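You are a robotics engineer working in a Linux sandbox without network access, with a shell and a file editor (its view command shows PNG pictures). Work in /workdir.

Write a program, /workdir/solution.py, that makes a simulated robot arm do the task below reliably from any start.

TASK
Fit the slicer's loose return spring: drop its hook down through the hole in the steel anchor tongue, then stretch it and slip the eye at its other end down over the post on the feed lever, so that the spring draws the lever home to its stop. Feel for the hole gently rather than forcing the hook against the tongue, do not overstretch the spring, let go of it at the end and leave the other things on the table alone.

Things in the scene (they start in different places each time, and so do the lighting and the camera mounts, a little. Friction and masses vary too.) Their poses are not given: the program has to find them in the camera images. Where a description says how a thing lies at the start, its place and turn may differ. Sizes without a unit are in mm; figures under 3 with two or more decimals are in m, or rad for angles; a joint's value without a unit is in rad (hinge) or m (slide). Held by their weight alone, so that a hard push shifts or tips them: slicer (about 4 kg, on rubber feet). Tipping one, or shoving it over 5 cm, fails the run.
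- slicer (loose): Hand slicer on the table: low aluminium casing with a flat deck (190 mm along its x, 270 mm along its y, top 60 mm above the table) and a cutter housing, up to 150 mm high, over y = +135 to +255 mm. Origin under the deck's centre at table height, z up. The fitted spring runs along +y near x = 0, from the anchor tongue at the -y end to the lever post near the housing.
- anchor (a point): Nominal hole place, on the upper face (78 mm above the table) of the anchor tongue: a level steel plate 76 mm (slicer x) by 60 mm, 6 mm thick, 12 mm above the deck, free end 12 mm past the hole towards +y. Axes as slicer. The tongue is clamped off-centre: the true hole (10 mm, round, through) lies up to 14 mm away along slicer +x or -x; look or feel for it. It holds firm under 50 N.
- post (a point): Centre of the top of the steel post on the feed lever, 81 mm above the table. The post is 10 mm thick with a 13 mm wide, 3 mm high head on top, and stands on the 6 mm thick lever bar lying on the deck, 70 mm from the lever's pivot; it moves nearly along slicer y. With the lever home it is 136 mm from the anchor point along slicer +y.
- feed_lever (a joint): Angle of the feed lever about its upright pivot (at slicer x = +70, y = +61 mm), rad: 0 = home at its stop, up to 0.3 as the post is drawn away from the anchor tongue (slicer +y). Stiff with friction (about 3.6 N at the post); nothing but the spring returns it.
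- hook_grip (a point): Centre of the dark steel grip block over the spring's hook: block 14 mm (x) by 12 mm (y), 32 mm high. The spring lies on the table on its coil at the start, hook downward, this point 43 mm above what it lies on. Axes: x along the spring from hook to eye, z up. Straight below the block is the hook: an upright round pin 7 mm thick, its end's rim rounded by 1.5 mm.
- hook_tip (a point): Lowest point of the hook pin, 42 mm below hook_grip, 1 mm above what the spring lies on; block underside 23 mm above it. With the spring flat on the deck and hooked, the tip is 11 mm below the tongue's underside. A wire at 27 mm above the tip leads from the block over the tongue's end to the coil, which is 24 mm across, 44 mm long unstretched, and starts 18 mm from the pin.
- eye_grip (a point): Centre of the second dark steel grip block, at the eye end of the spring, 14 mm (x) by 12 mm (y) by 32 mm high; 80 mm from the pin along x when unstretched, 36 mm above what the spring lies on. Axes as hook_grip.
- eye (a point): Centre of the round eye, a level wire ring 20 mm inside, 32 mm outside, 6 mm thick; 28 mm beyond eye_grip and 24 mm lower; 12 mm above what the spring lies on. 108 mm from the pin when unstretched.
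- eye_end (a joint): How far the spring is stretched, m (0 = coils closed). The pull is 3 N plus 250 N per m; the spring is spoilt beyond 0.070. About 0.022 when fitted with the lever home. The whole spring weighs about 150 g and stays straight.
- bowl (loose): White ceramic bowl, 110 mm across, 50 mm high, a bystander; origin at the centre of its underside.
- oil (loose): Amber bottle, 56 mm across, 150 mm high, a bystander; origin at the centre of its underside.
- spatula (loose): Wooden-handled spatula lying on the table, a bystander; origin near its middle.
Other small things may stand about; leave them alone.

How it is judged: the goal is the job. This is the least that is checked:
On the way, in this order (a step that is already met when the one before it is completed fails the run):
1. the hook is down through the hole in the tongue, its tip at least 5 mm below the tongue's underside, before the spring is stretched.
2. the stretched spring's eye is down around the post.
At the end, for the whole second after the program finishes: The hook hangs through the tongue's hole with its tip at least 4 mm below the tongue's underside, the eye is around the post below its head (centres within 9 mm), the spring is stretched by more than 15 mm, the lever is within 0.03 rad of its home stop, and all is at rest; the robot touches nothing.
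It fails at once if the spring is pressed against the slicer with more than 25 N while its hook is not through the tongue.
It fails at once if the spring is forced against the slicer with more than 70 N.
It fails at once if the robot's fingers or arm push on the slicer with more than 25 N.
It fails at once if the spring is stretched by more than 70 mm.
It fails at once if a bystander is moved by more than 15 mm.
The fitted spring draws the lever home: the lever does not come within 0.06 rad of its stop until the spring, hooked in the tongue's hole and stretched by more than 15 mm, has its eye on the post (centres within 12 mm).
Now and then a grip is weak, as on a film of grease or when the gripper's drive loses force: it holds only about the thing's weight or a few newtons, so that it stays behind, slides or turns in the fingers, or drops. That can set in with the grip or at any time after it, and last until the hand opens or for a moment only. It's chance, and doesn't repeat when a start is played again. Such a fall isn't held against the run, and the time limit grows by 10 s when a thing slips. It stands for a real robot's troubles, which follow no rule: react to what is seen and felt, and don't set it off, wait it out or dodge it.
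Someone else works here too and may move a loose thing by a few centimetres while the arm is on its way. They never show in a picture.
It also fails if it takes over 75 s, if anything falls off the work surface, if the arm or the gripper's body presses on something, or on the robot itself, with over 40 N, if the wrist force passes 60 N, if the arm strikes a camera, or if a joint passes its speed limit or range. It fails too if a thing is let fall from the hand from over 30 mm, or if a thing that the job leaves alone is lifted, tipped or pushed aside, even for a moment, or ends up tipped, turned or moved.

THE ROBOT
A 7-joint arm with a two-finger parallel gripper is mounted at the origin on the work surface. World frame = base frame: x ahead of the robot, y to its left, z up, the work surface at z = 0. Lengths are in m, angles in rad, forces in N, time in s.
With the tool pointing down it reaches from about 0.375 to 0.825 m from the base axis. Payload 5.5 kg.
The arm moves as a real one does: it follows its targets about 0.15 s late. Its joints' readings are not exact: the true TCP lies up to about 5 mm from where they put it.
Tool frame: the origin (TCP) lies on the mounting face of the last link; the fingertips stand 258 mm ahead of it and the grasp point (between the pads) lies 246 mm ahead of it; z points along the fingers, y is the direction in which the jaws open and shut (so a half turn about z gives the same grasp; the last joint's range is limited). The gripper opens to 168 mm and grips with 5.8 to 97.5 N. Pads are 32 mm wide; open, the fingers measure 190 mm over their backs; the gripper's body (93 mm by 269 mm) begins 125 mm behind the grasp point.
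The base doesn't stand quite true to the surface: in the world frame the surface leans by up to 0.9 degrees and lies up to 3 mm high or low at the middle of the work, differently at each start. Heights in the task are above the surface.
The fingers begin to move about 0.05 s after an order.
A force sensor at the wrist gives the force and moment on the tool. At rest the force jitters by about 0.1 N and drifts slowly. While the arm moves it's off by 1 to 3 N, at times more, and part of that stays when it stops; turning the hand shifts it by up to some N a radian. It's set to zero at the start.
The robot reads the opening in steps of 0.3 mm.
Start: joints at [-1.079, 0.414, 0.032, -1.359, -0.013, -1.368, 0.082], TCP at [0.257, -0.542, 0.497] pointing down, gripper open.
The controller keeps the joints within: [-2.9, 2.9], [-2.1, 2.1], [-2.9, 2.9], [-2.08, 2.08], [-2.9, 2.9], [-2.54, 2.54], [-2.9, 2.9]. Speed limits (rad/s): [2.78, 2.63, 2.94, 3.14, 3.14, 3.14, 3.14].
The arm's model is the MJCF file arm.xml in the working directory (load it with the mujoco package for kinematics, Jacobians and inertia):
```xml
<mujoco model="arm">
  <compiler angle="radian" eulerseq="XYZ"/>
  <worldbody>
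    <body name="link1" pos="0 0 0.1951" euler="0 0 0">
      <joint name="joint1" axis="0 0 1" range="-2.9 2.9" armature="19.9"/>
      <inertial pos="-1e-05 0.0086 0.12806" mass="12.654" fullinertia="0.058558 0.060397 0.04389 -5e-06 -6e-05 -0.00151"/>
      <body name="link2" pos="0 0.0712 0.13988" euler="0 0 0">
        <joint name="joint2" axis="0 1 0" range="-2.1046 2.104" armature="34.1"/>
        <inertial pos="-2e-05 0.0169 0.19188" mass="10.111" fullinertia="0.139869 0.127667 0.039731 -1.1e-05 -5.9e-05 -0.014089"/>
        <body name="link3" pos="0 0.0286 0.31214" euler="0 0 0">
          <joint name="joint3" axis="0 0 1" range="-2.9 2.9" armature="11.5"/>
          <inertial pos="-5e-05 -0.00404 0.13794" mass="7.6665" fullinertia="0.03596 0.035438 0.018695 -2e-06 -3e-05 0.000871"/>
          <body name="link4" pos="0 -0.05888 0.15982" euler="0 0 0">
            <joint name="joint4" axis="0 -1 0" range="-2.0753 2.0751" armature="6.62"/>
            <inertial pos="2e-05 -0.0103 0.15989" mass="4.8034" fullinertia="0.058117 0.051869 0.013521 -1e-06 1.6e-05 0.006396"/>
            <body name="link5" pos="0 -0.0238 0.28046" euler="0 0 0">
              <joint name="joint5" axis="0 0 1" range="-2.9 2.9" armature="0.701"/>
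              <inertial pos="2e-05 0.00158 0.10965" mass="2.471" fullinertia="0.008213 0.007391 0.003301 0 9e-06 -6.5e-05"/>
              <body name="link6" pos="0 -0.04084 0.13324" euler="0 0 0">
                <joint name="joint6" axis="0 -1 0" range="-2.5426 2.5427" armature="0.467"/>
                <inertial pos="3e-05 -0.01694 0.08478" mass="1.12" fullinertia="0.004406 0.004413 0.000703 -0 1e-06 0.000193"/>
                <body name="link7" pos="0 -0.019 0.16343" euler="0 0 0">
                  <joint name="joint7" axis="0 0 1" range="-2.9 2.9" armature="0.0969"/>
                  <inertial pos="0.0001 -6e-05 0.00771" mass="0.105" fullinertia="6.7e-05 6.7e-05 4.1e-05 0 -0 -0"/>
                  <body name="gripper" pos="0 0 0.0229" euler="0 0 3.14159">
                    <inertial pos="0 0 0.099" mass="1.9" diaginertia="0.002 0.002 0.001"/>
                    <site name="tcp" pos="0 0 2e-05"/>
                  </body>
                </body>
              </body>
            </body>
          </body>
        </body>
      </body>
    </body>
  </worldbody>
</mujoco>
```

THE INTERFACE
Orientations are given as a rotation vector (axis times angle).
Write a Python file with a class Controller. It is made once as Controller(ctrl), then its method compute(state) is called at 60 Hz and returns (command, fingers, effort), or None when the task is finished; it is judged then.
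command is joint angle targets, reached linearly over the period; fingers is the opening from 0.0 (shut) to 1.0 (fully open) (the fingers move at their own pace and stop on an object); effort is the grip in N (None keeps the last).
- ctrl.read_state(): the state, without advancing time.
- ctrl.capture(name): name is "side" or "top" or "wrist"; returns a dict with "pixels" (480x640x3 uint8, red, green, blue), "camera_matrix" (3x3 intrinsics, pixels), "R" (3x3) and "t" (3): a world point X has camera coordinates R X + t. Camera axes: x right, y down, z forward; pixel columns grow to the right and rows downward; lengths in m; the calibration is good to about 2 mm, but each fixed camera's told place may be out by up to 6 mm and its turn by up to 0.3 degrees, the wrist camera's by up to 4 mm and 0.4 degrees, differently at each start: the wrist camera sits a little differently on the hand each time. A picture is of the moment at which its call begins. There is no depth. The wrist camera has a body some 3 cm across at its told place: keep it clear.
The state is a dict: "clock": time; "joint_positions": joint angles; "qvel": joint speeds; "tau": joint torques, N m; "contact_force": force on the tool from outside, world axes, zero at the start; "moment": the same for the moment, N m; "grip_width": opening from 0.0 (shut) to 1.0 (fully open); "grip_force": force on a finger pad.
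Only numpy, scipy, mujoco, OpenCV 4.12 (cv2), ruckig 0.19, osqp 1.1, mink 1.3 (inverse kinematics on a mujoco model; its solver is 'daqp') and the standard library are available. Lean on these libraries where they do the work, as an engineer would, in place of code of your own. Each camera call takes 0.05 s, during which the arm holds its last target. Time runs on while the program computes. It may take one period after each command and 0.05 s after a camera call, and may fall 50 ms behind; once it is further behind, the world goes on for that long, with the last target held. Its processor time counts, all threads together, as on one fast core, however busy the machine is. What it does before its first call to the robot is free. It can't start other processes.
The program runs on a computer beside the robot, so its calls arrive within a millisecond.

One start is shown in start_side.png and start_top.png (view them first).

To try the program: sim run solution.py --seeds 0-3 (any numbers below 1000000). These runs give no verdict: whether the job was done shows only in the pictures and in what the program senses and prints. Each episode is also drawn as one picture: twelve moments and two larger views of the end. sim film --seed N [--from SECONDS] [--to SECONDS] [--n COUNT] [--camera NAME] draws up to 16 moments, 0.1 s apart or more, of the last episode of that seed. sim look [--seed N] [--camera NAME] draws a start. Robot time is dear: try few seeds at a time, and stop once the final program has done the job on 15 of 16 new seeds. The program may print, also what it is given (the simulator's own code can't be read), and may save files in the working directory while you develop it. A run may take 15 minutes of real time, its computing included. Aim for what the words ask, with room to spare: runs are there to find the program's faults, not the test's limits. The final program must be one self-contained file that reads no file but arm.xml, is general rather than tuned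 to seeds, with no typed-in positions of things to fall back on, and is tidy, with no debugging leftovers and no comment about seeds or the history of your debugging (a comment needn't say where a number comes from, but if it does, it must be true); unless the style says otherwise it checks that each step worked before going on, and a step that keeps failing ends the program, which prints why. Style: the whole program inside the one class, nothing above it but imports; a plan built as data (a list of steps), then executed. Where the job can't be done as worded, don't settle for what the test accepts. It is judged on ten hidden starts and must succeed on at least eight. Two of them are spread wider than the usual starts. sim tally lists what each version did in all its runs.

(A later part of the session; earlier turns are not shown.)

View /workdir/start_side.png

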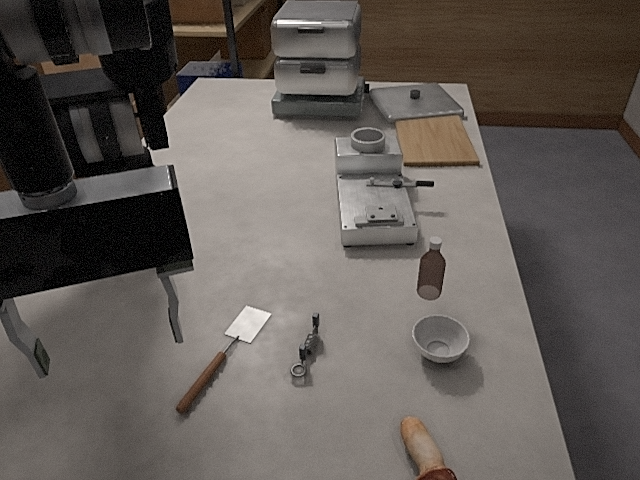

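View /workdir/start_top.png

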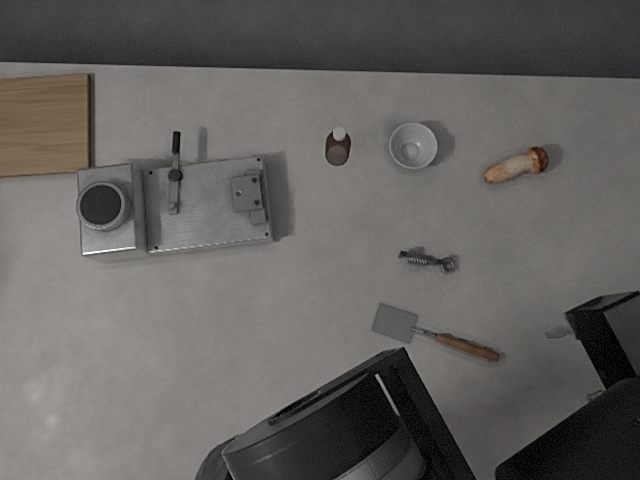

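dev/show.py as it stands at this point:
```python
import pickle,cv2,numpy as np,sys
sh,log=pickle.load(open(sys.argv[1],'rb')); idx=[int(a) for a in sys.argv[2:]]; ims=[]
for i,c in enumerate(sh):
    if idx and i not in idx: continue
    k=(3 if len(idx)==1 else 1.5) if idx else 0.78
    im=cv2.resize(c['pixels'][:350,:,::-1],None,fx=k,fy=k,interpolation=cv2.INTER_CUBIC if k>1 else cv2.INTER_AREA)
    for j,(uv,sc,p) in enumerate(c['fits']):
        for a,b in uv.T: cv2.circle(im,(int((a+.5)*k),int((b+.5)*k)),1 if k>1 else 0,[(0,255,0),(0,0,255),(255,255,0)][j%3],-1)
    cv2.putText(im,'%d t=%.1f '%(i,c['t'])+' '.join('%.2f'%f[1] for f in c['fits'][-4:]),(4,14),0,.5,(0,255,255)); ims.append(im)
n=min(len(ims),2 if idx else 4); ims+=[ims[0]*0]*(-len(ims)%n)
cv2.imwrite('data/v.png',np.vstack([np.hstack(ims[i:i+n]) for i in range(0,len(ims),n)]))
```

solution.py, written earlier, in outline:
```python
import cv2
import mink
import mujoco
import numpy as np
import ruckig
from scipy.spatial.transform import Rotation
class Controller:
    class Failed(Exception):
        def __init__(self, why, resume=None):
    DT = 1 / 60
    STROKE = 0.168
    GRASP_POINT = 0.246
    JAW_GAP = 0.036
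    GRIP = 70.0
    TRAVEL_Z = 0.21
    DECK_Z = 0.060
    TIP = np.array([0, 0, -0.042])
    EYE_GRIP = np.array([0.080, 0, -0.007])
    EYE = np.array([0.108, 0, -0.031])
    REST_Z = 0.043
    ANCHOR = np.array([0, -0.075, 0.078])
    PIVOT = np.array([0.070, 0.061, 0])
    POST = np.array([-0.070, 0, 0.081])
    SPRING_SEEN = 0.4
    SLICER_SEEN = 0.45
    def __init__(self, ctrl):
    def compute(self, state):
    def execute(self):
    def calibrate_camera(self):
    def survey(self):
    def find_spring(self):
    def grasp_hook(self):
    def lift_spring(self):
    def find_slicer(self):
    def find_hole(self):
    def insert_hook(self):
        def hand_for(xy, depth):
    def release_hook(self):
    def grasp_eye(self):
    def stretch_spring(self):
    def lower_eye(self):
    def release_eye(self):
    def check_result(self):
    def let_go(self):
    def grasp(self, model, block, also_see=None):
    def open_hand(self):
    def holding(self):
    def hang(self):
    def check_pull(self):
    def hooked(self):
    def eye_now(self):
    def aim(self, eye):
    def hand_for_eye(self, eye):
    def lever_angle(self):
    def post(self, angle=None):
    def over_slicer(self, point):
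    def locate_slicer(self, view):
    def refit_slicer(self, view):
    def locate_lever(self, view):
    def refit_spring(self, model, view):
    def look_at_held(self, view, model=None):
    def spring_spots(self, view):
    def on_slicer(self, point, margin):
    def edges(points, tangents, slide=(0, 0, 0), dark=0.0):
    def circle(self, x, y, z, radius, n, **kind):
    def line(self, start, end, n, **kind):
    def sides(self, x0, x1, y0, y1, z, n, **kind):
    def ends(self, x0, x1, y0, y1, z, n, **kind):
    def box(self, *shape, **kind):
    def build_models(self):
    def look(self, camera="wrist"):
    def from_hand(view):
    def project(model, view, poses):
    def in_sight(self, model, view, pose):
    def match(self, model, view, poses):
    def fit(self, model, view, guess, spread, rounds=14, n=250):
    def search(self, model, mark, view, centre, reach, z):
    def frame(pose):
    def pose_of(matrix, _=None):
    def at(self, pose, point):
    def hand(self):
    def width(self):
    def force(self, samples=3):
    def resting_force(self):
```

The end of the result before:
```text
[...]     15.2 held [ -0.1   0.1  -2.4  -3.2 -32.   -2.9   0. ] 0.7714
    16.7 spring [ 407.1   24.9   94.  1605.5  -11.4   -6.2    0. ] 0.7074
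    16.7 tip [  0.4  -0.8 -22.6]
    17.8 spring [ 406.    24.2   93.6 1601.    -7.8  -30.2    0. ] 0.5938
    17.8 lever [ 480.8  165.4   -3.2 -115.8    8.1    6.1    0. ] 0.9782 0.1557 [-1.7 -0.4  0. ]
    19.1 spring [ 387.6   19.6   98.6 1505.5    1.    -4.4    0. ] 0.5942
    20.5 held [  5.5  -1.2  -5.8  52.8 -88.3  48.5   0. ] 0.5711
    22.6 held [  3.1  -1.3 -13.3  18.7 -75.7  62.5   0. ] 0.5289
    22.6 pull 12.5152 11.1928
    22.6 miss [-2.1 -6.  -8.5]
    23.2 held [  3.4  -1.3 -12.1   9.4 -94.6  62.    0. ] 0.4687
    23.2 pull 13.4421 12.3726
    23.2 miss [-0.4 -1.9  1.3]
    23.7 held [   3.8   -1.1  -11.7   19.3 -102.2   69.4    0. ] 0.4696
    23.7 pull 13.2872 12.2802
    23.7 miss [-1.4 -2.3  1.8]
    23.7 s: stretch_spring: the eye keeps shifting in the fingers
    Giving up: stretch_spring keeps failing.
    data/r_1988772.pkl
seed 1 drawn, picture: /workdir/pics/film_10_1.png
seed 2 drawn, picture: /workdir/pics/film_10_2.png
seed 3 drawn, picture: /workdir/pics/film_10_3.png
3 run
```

```bash
cd /workdir; python dev/show.py data/r_1988997.pkl 8 9 10 11 12 13 14 15; cp data/v.png data/w.png;  python dev/show.py data/r_1988772.pkl 9 10 11 12 13 14
```

View /workdir/data/w.png

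View /workdir/data/v.png

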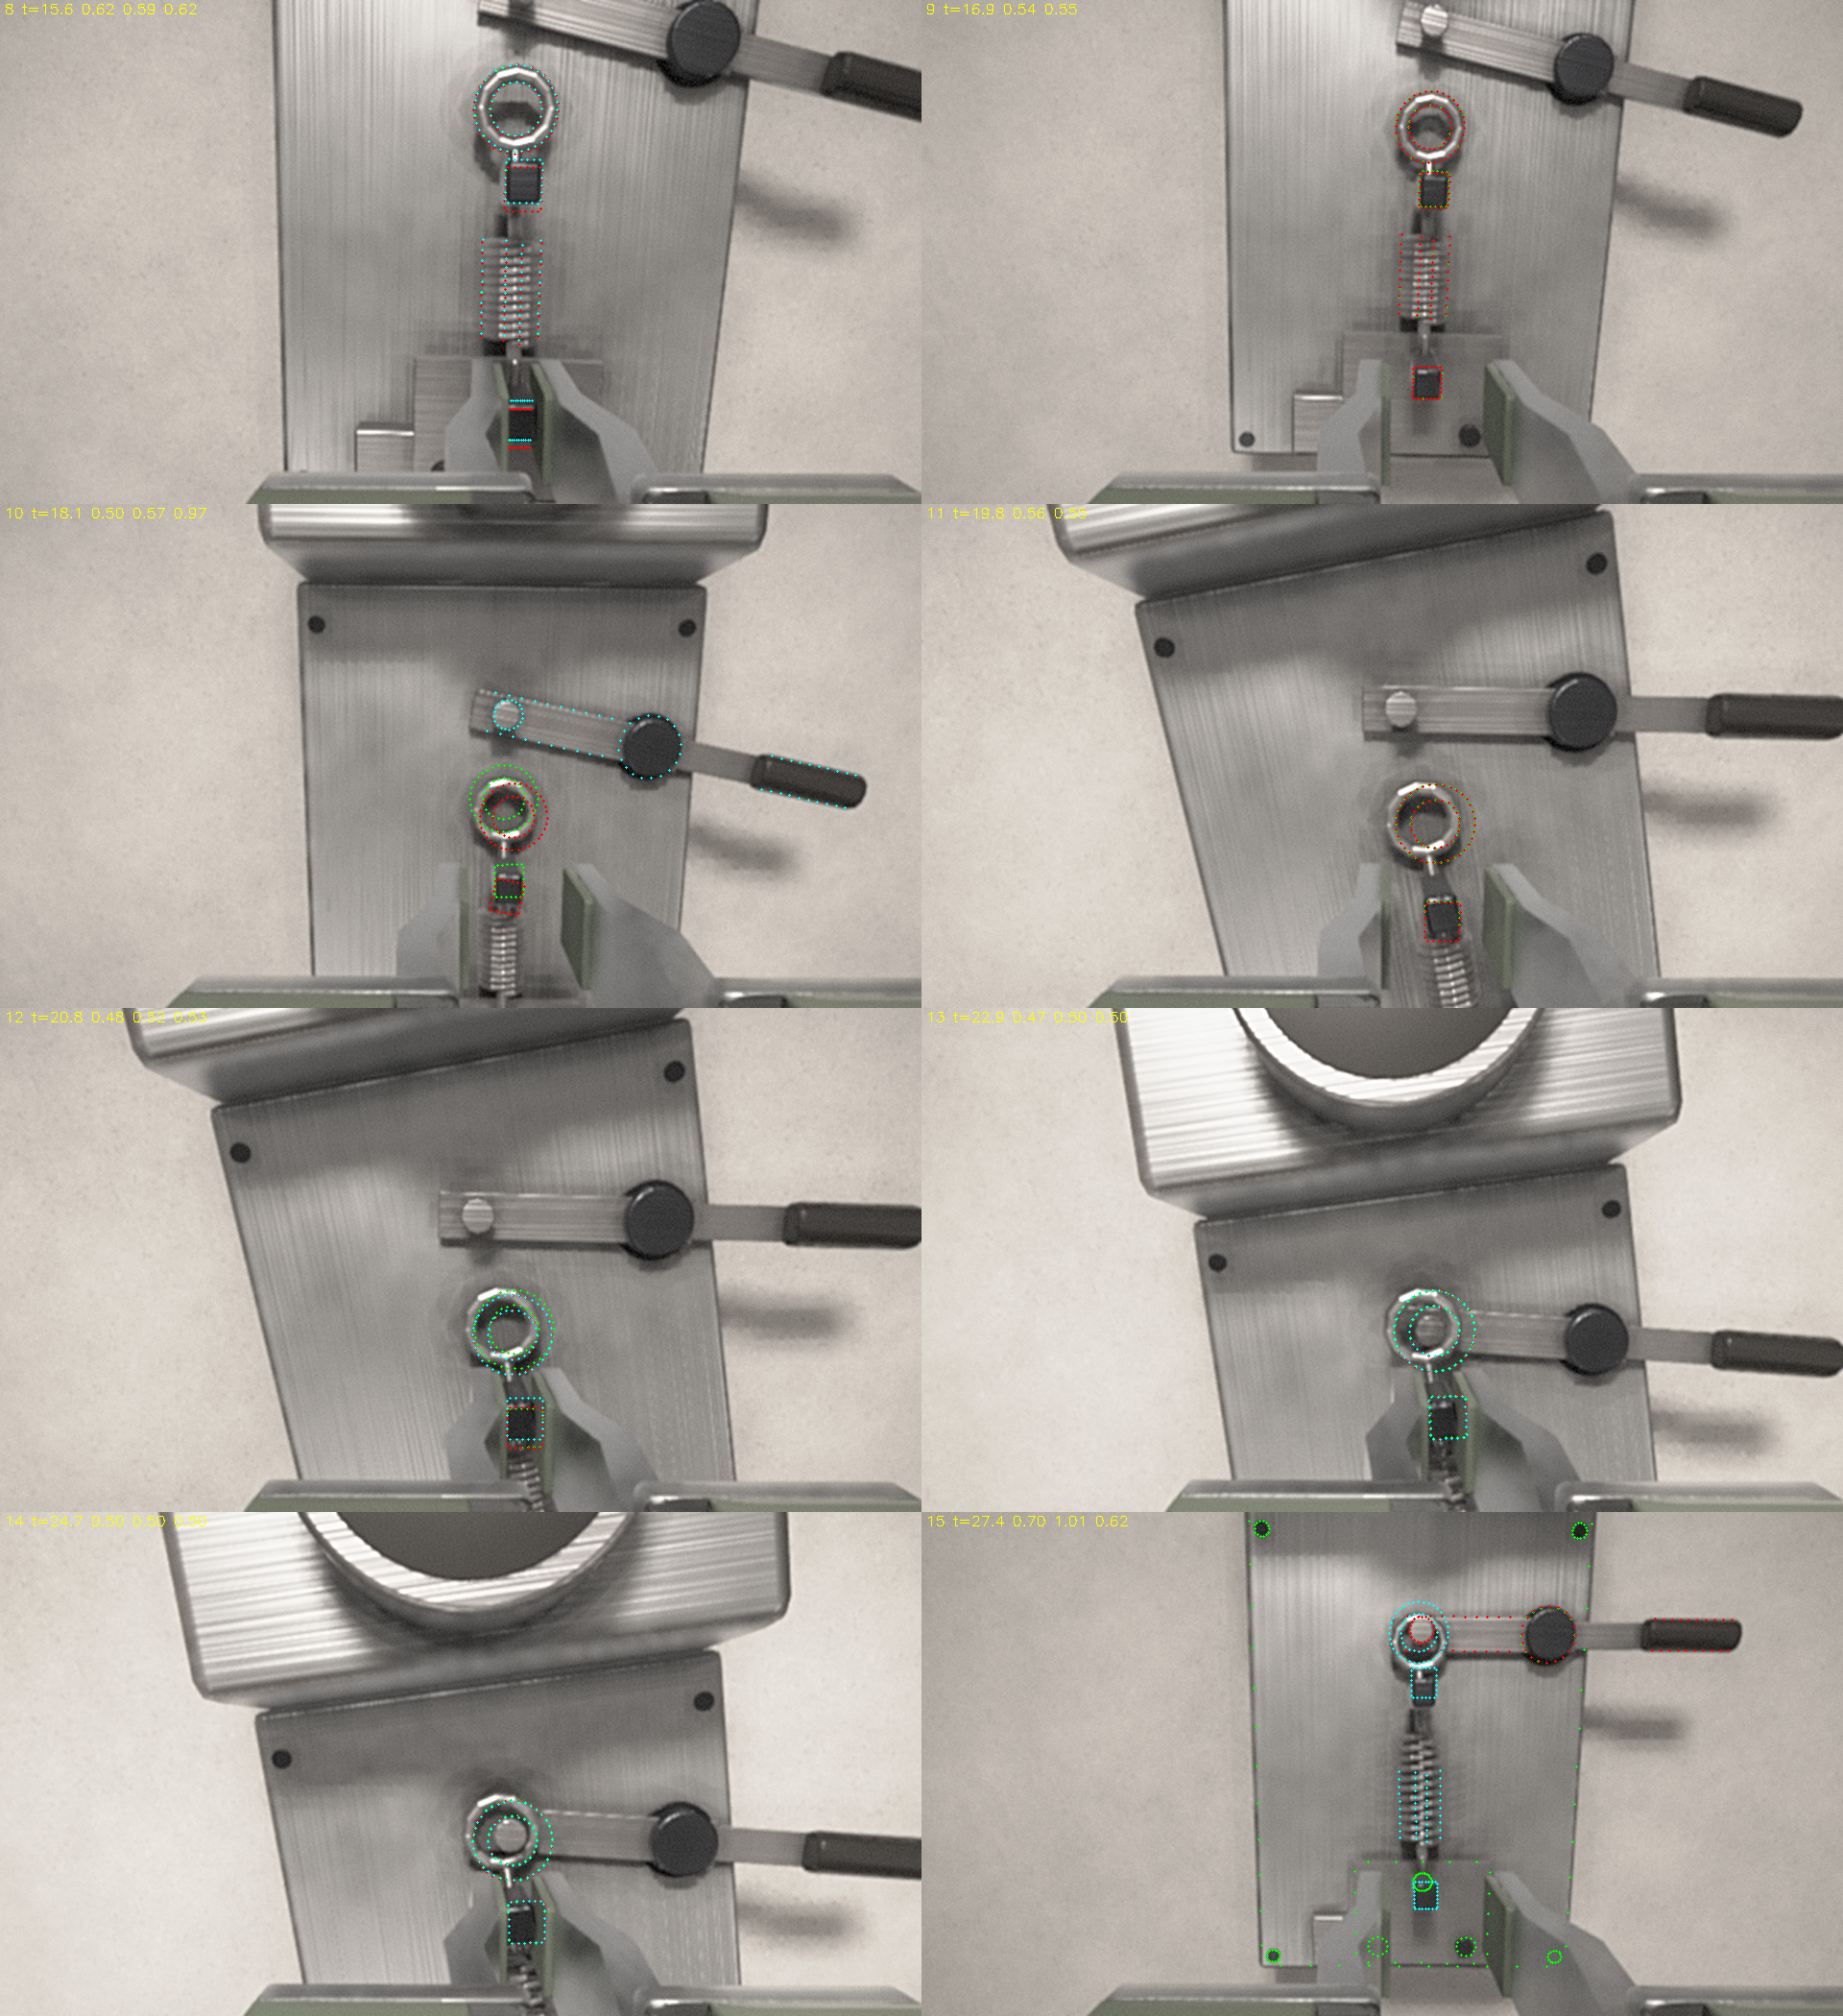

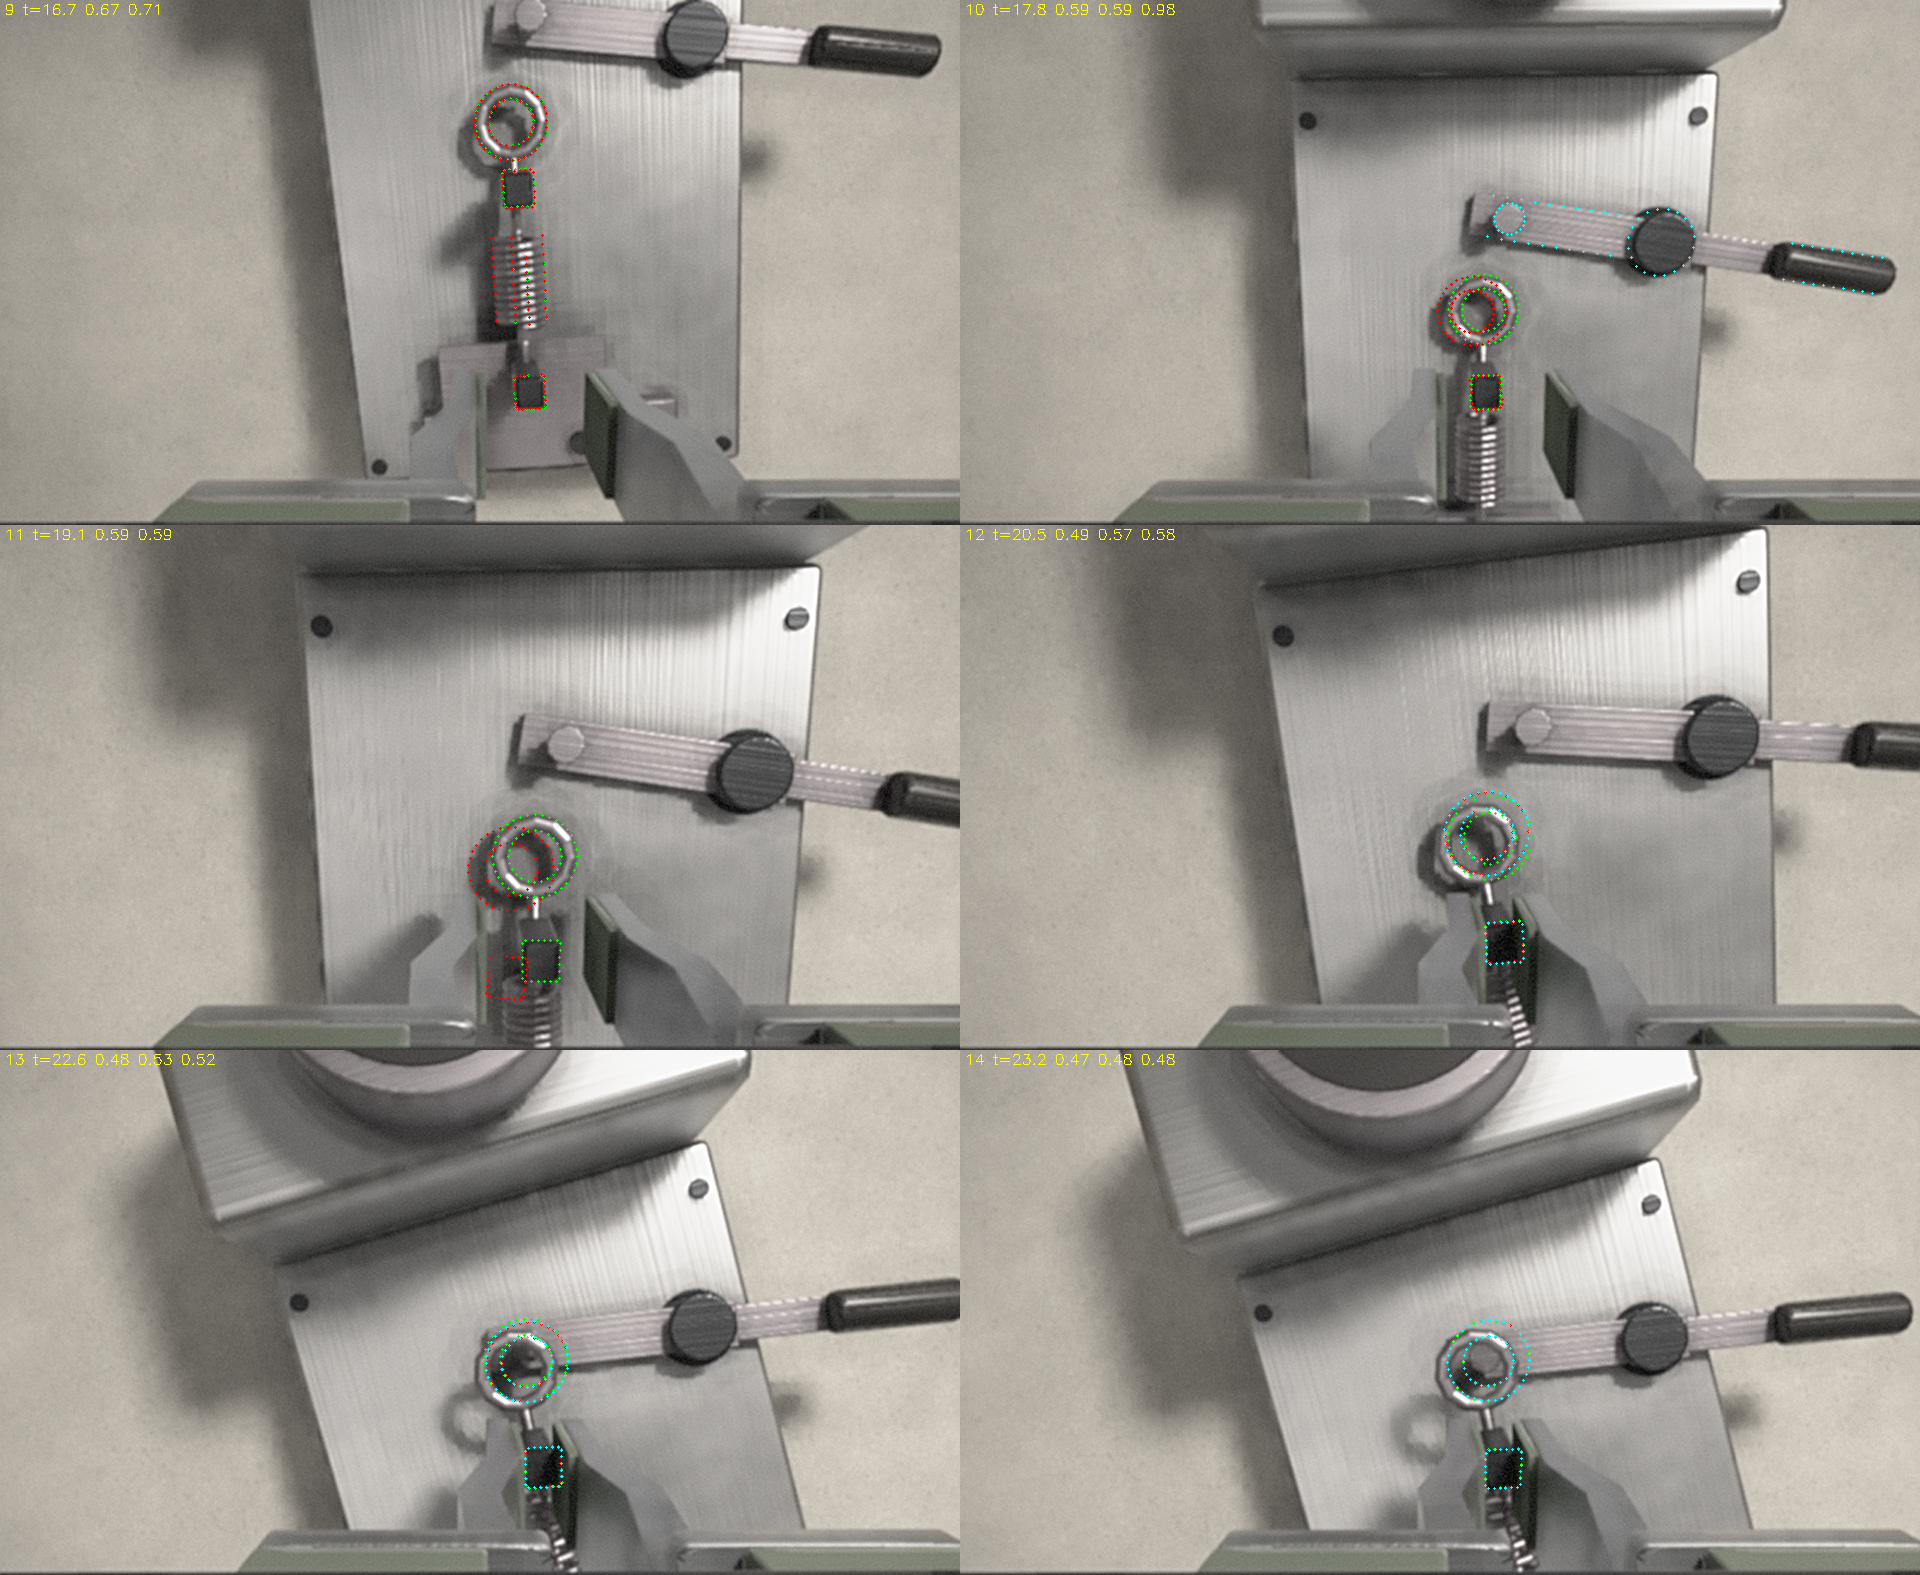

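```bash
cd /workdir; cat > dev/off.py <<'E'
import sys,pickle,glob,cv2,numpy as np; sys.path.insert(0,'/workdir')
import solution
np.set_printoptions(precision=2,suppress=True,linewidth=220)
class Fake:
    def read_state(s): return dict(joint_positions=np.array([-1.079, 0.414, 0.032, -1.359, -0.013, -1.368, 0.082]),contact_force=np.zeros(3),grip_width=0.07,clock=0)
    def capture(s,n): return dict(pixels=s.px,camera_matrix=np.eye(3),R=np.eye(3),t=np.zeros(3))
fake=Fake(); C=solution.Controller(fake)
def view(c):
    fake.px=c['pixels']; v=C.look('top'); v.update(P=c['P'],hand=c['hand'],focal=c['focal']); return v
def load(f): return pickle.load(open(f if '/' in f else f'data/r_{f}.pkl','rb'))
E
cat > dev/t2.py <<'E'
from off import *
rs=np.arange(7.5,18.1,0.5); print(' '*14,rs)
for f in ('1988964','1988997','1988772'):
    sh,_=load(f)
    for i in (2,3,4,5,6,8,9):
        c=sh[i]; v=view(c); held=i in(5,6,8); p=c['fits'][0][2] if held else max(c['fits'],key=lambda f:f[1])[2]
        if held: v=C.from_hand(v)
        print(f,i,'sgn ',np.array([C.match(C.circle(108,0,-31,r,60,dark=1),v,p[None])[0] for r in rs]))
        print(f,i,'uns ',np.array([C.match(C.circle(108,0,-31,r,60,dark=0),v,p[None])[0] for r in rs]))
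E
python dev/t2.py | sort -k3,3 -s | sed 's/ 0\./ ./g;s/-0\./-./g'
```

```text
               [ 7.5  8.   8.5  9.   9.5 10.  10.5 11.  11.5 12.  12.5 13.  13.5 14.  14.5 15.  15.5 16.  16.5 17.  17.5 18. ]
1988964 2 sgn  [-.26 -.21 -.15 -.05  .12  .35  .61  .77  .77  .59  .27 -.09 -.33 -.4  -.25 -.01  .26  .45  .55  .59  .6   .62]
1988964 3 sgn  [ .03 -.   -.12 -.24 -.21  .03  .43  .78  .92  .78  .4  -.1  -.54 -.73 -.63 -.26  .2   .51  .63  .58  .51  .46]
1988964 4 sgn  [-.05  .03  .03 -.08 -.18 -.05  .33  .75  .96  .83  .45 -.06 -.55 -.83 -.75 -.31  .26  .59  .61  .5   .43  .38]
1988964 5 sgn  [ .1  -.04 -.51 -1.17 -1.53 -1.16 -.28  .44  .65  .48  .12 -.29 -.57 -.5   .08  .88  1.31  1.11  .56  .12 -.05 -.05]
1988964 6 sgn  [-.03 -.07 -.35 -.81 -1.1  -.81 -.03  .7   .95  .77  .38 -.07 -.52 -.88 -.87 -.37  .38  .88  .81  .4   .08 -.01]
1988964 8 sgn  [ .22  .13 -.04 -.16 -.09  .17  .5   .69  .66  .44  .18 -.06 -.29 -.52 -.64 -.53 -.21  .13  .32  .32  .27  .22]
1988964 9 sgn  [ .28  .27  .26  .29  .36  .48  .53  .55  .46  .32  .16 -.   -.12 -.23 -.33 -.41 -.44 -.4  -.24 -.01  .18  .27]
1988997 2 sgn  [ .03 -.11 -.22 -.18  .04  .4   .74  .94  .88  .62  .27 -.11 -.41 -.54 -.5  -.29  .03  .31  .5   .53  .45  .33]
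1988997 3 sgn  [ .27  .1  -.19 -.47 -.5  -.11  .51  .96  .93  .6   .23 -.07 -.4  -.71 -.73 -.3   .3   .67  .66  .41  .17  .07]
1988997 4 sgn  [ .29  .2   .02 -.33 -.59 -.35  .37  .99  1.05  .61  .18  .   -.26 -.71 -.9  -.46  .3   .74  .67  .4   .22  .13]
1988997 5 sgn  [ .09  .09 -.15 -.72 -1.35 -1.39 -.59  .38  .72  .44  .12 -.02 -.2  -.56 -.6   .05  .99  1.35  .98  .39  .02 -.1 ]
1988997 6 sgn  [ .04  .01 -.22 -.73 -1.23 -1.13 -.31  .54  .85  .7   .38 -.04 -.48 -.79 -.74 -.09  .81  1.23  .94  .42  .06 -.08]
1988997 8 sgn  [ .27  .12 -.19 -.52 -.61 -.26  .36  .89  1.08  1.    .62 -.09 -.77 -1.09 -.92 -.32  .32  .62  .53  .31  .12  .02]
1988997 9 sgn  [ .18 -.08 -.28 -.34 -.19  .17  .62  1.05  1.29  1.17  .62 -.2  -.93 -1.23 -.94 -.33  .23  .47  .44  .32  .25  .25]
1988772 2 sgn  [-.01 -.11 -.15 -.09  .09  .38  .67  .86  .88  .68  .32 -.1  -.46 -.64 -.61 -.34  .05  .39  .59  .62  .53  .45]
1988772 3 sgn  [ .17  .04 -.17 -.38 -.4  -.06  .49  .93  1.03  .8   .38 -.09 -.53 -.81 -.78 -.38  .2   .62  .69  .53  .34  .23]
1988772 4 sgn  [ .22  .12 -.13 -.44 -.56 -.25  .37  .93  1.12  .91  .46 -.09 -.62 -.98 -.92 -.34  .38  .74  .66  .39  .23  .18]
1988772 5 sgn  [ .06  .06 -.18 -.75 -1.3  -1.23 -.42  .48  .84  .68  .32 -.08 -.47 -.77 -.67  .06  .96  1.29  .89  .33  .02 -.06]
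1988772 6 sgn  [ .07  .04 -.21 -.75 -1.24 -1.14 -.3   .6   .93  .69  .29 -.1  -.51 -.84 -.72  .05  .96  1.25  .86  .32  .02 -.07]
1988772 8 sgn  [ .12  .02 -.17 -.46 -.64 -.38  .28  .88  1.05  .83  .39 -.13 -.64 -.97 -.9  -.26  .56  .92  .73  .39  .19  .09]
1988772 9 sgn  [ .26  .1  -.13 -.37 -.43 -.13  .43  .93  1.07  .85  .42 -.1  -.58 -.89 -.86 -.4   .25  .7   .74  .52  .28  .16]
1988964 2 uns  [0.12 .09 .18 .34 .49 .53 .56 .59 .64 .69 .62 .57 .4  .28 .23 .5  .7  .75 .68 .55 .45 .43]
1988964 3 uns  [ .03 -.03 -.03  .23  .5   .58  .57  .6   .73  .75  .64  .48  .64  .61  .48  .44  .65  .69  .56  .46  .37  .3 ]
1988964 4 uns  [ .02 -.05 -.04  .21  .49  .57  .5   .57  .74  .7   .57  .33  .59  .66  .58  .44  .66  .66  .5   .36  .29  .22]
1988964 5 uns  [ .05  .01  .44  1.07  1.41  1.08  .44  .33  .48  .45  .31  .33  .45  .38  .36  .94  1.2   .97  .44  .03 -.03 -.06]
1988964 6 uns  [-.01  .02  .24  .71  1.01  .77  .33  .57  .78  .67  .65  .65  .68  .73  .7   .42  .58  .76  .65  .23 -.04 -.07]
1988964 8 uns  [-.09 -.11  .05  .28  .43  .56  .58  .57  .57  .71  .76  .75  .78  .66  .52  .54  .51  .34  .14  .05 -.01 -.03]
1988964 9 uns  [0.13 .09 .08 .21 .39 .49 .56 .48 .43 .61 .78 .8  .72 .51 .32 .36 .46 .44 .29 .18 .19 .26]
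1988997 2 uns  [-.06 -.09 -.01  .12  .35  .53  .62  .74  .68  .63  .63  .64  .51  .34  .45  .6   .66  .65  .51  .37  .28  .3 ]
1988997 3 uns  [ .   -.09 -.03  .24  .42  .55  .6   .78  .73  .61  .59  .56  .5   .49  .51  .5   .67  .64  .51  .32  .24  .27]
1988997 4 uns  [ .05 -.04 -.16  .15  .56  .55  .47  .83  .85  .54  .53  .55  .39  .49  .67  .51  .58  .63  .48  .22  .13  .17]
1988997 5 uns  [ .04  .04  .11  .65  1.25  1.28  .68  .31  .55  .42  .5   .55  .38  .4   .44  .43  .91  1.19  .85  .29 -.    .01]
1988997 6 uns  [0.01 .01 .16 .65 1.12 1.06 .51 .43 .69 .56 .65 .73 .6  .61 .59 .28 .7  1.06 .8  .31 .01 .01]
1988997 8 uns  [-.12 -.17  .01  .33  .54  .34  .33  .76  .93  .84  .63  .6   .66  .9   .77  .33  .43  .63  .48  .22  .08  .04]
1988997 9 uns  [-.11 -.11  .07  .24  .26  .22  .51  .91  1.12  .98  .44  .16  .71  1.02  .78  .39  .5   .6   .47  .25  .1   .11]
1988772 2 uns  [-.17 -.12  .08  .37  .62  .71  .65  .71  .77  .84  .81  .73  .64  .48  .39  .3   .42  .5   .53  .47  .42  .35]
1988772 3 uns  [-.14 -.17  .03  .3   .51  .61  .56  .79  .87  .8   .71  .62  .65  .63  .61  .4   .51  .58  .51  .37  .21  .11]
1988772 4 uns  [-.1  -.14 -.02  .35  .61  .47  .34  .79  .94  .79  .64  .55  .62  .8   .77  .38  .45  .7   .57  .26  .09  .05]
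1988772 5 uns  [0.02 .03 .14 .67 1.18 1.12 .55 .39 .68 .7  .63 .58 .61 .62 .54 .36 .84 1.12 .77 .26 .03 .01]
1988772 6 uns  [-.01 -.03  .13  .65  1.12  1.03  .47  .49  .78  .64  .67  .66  .6   .65  .56  .28  .8   1.05  .68  .16 -.03 -.04]
1988772 8 uns  [-.14 -.16 -.01  .32  .64  .65  .45  .75  .9   .72  .68  .65  .63  .77  .72  .31  .5   .75  .54  .18 -.03 -.1 ]
1988772 9 uns  [-.05 -.15 -.05  .24  .45  .55  .53  .78  .91  .75  .69  .6   .62  .71  .7   .37  .41  .55  .55  .33  .12  .06]
```

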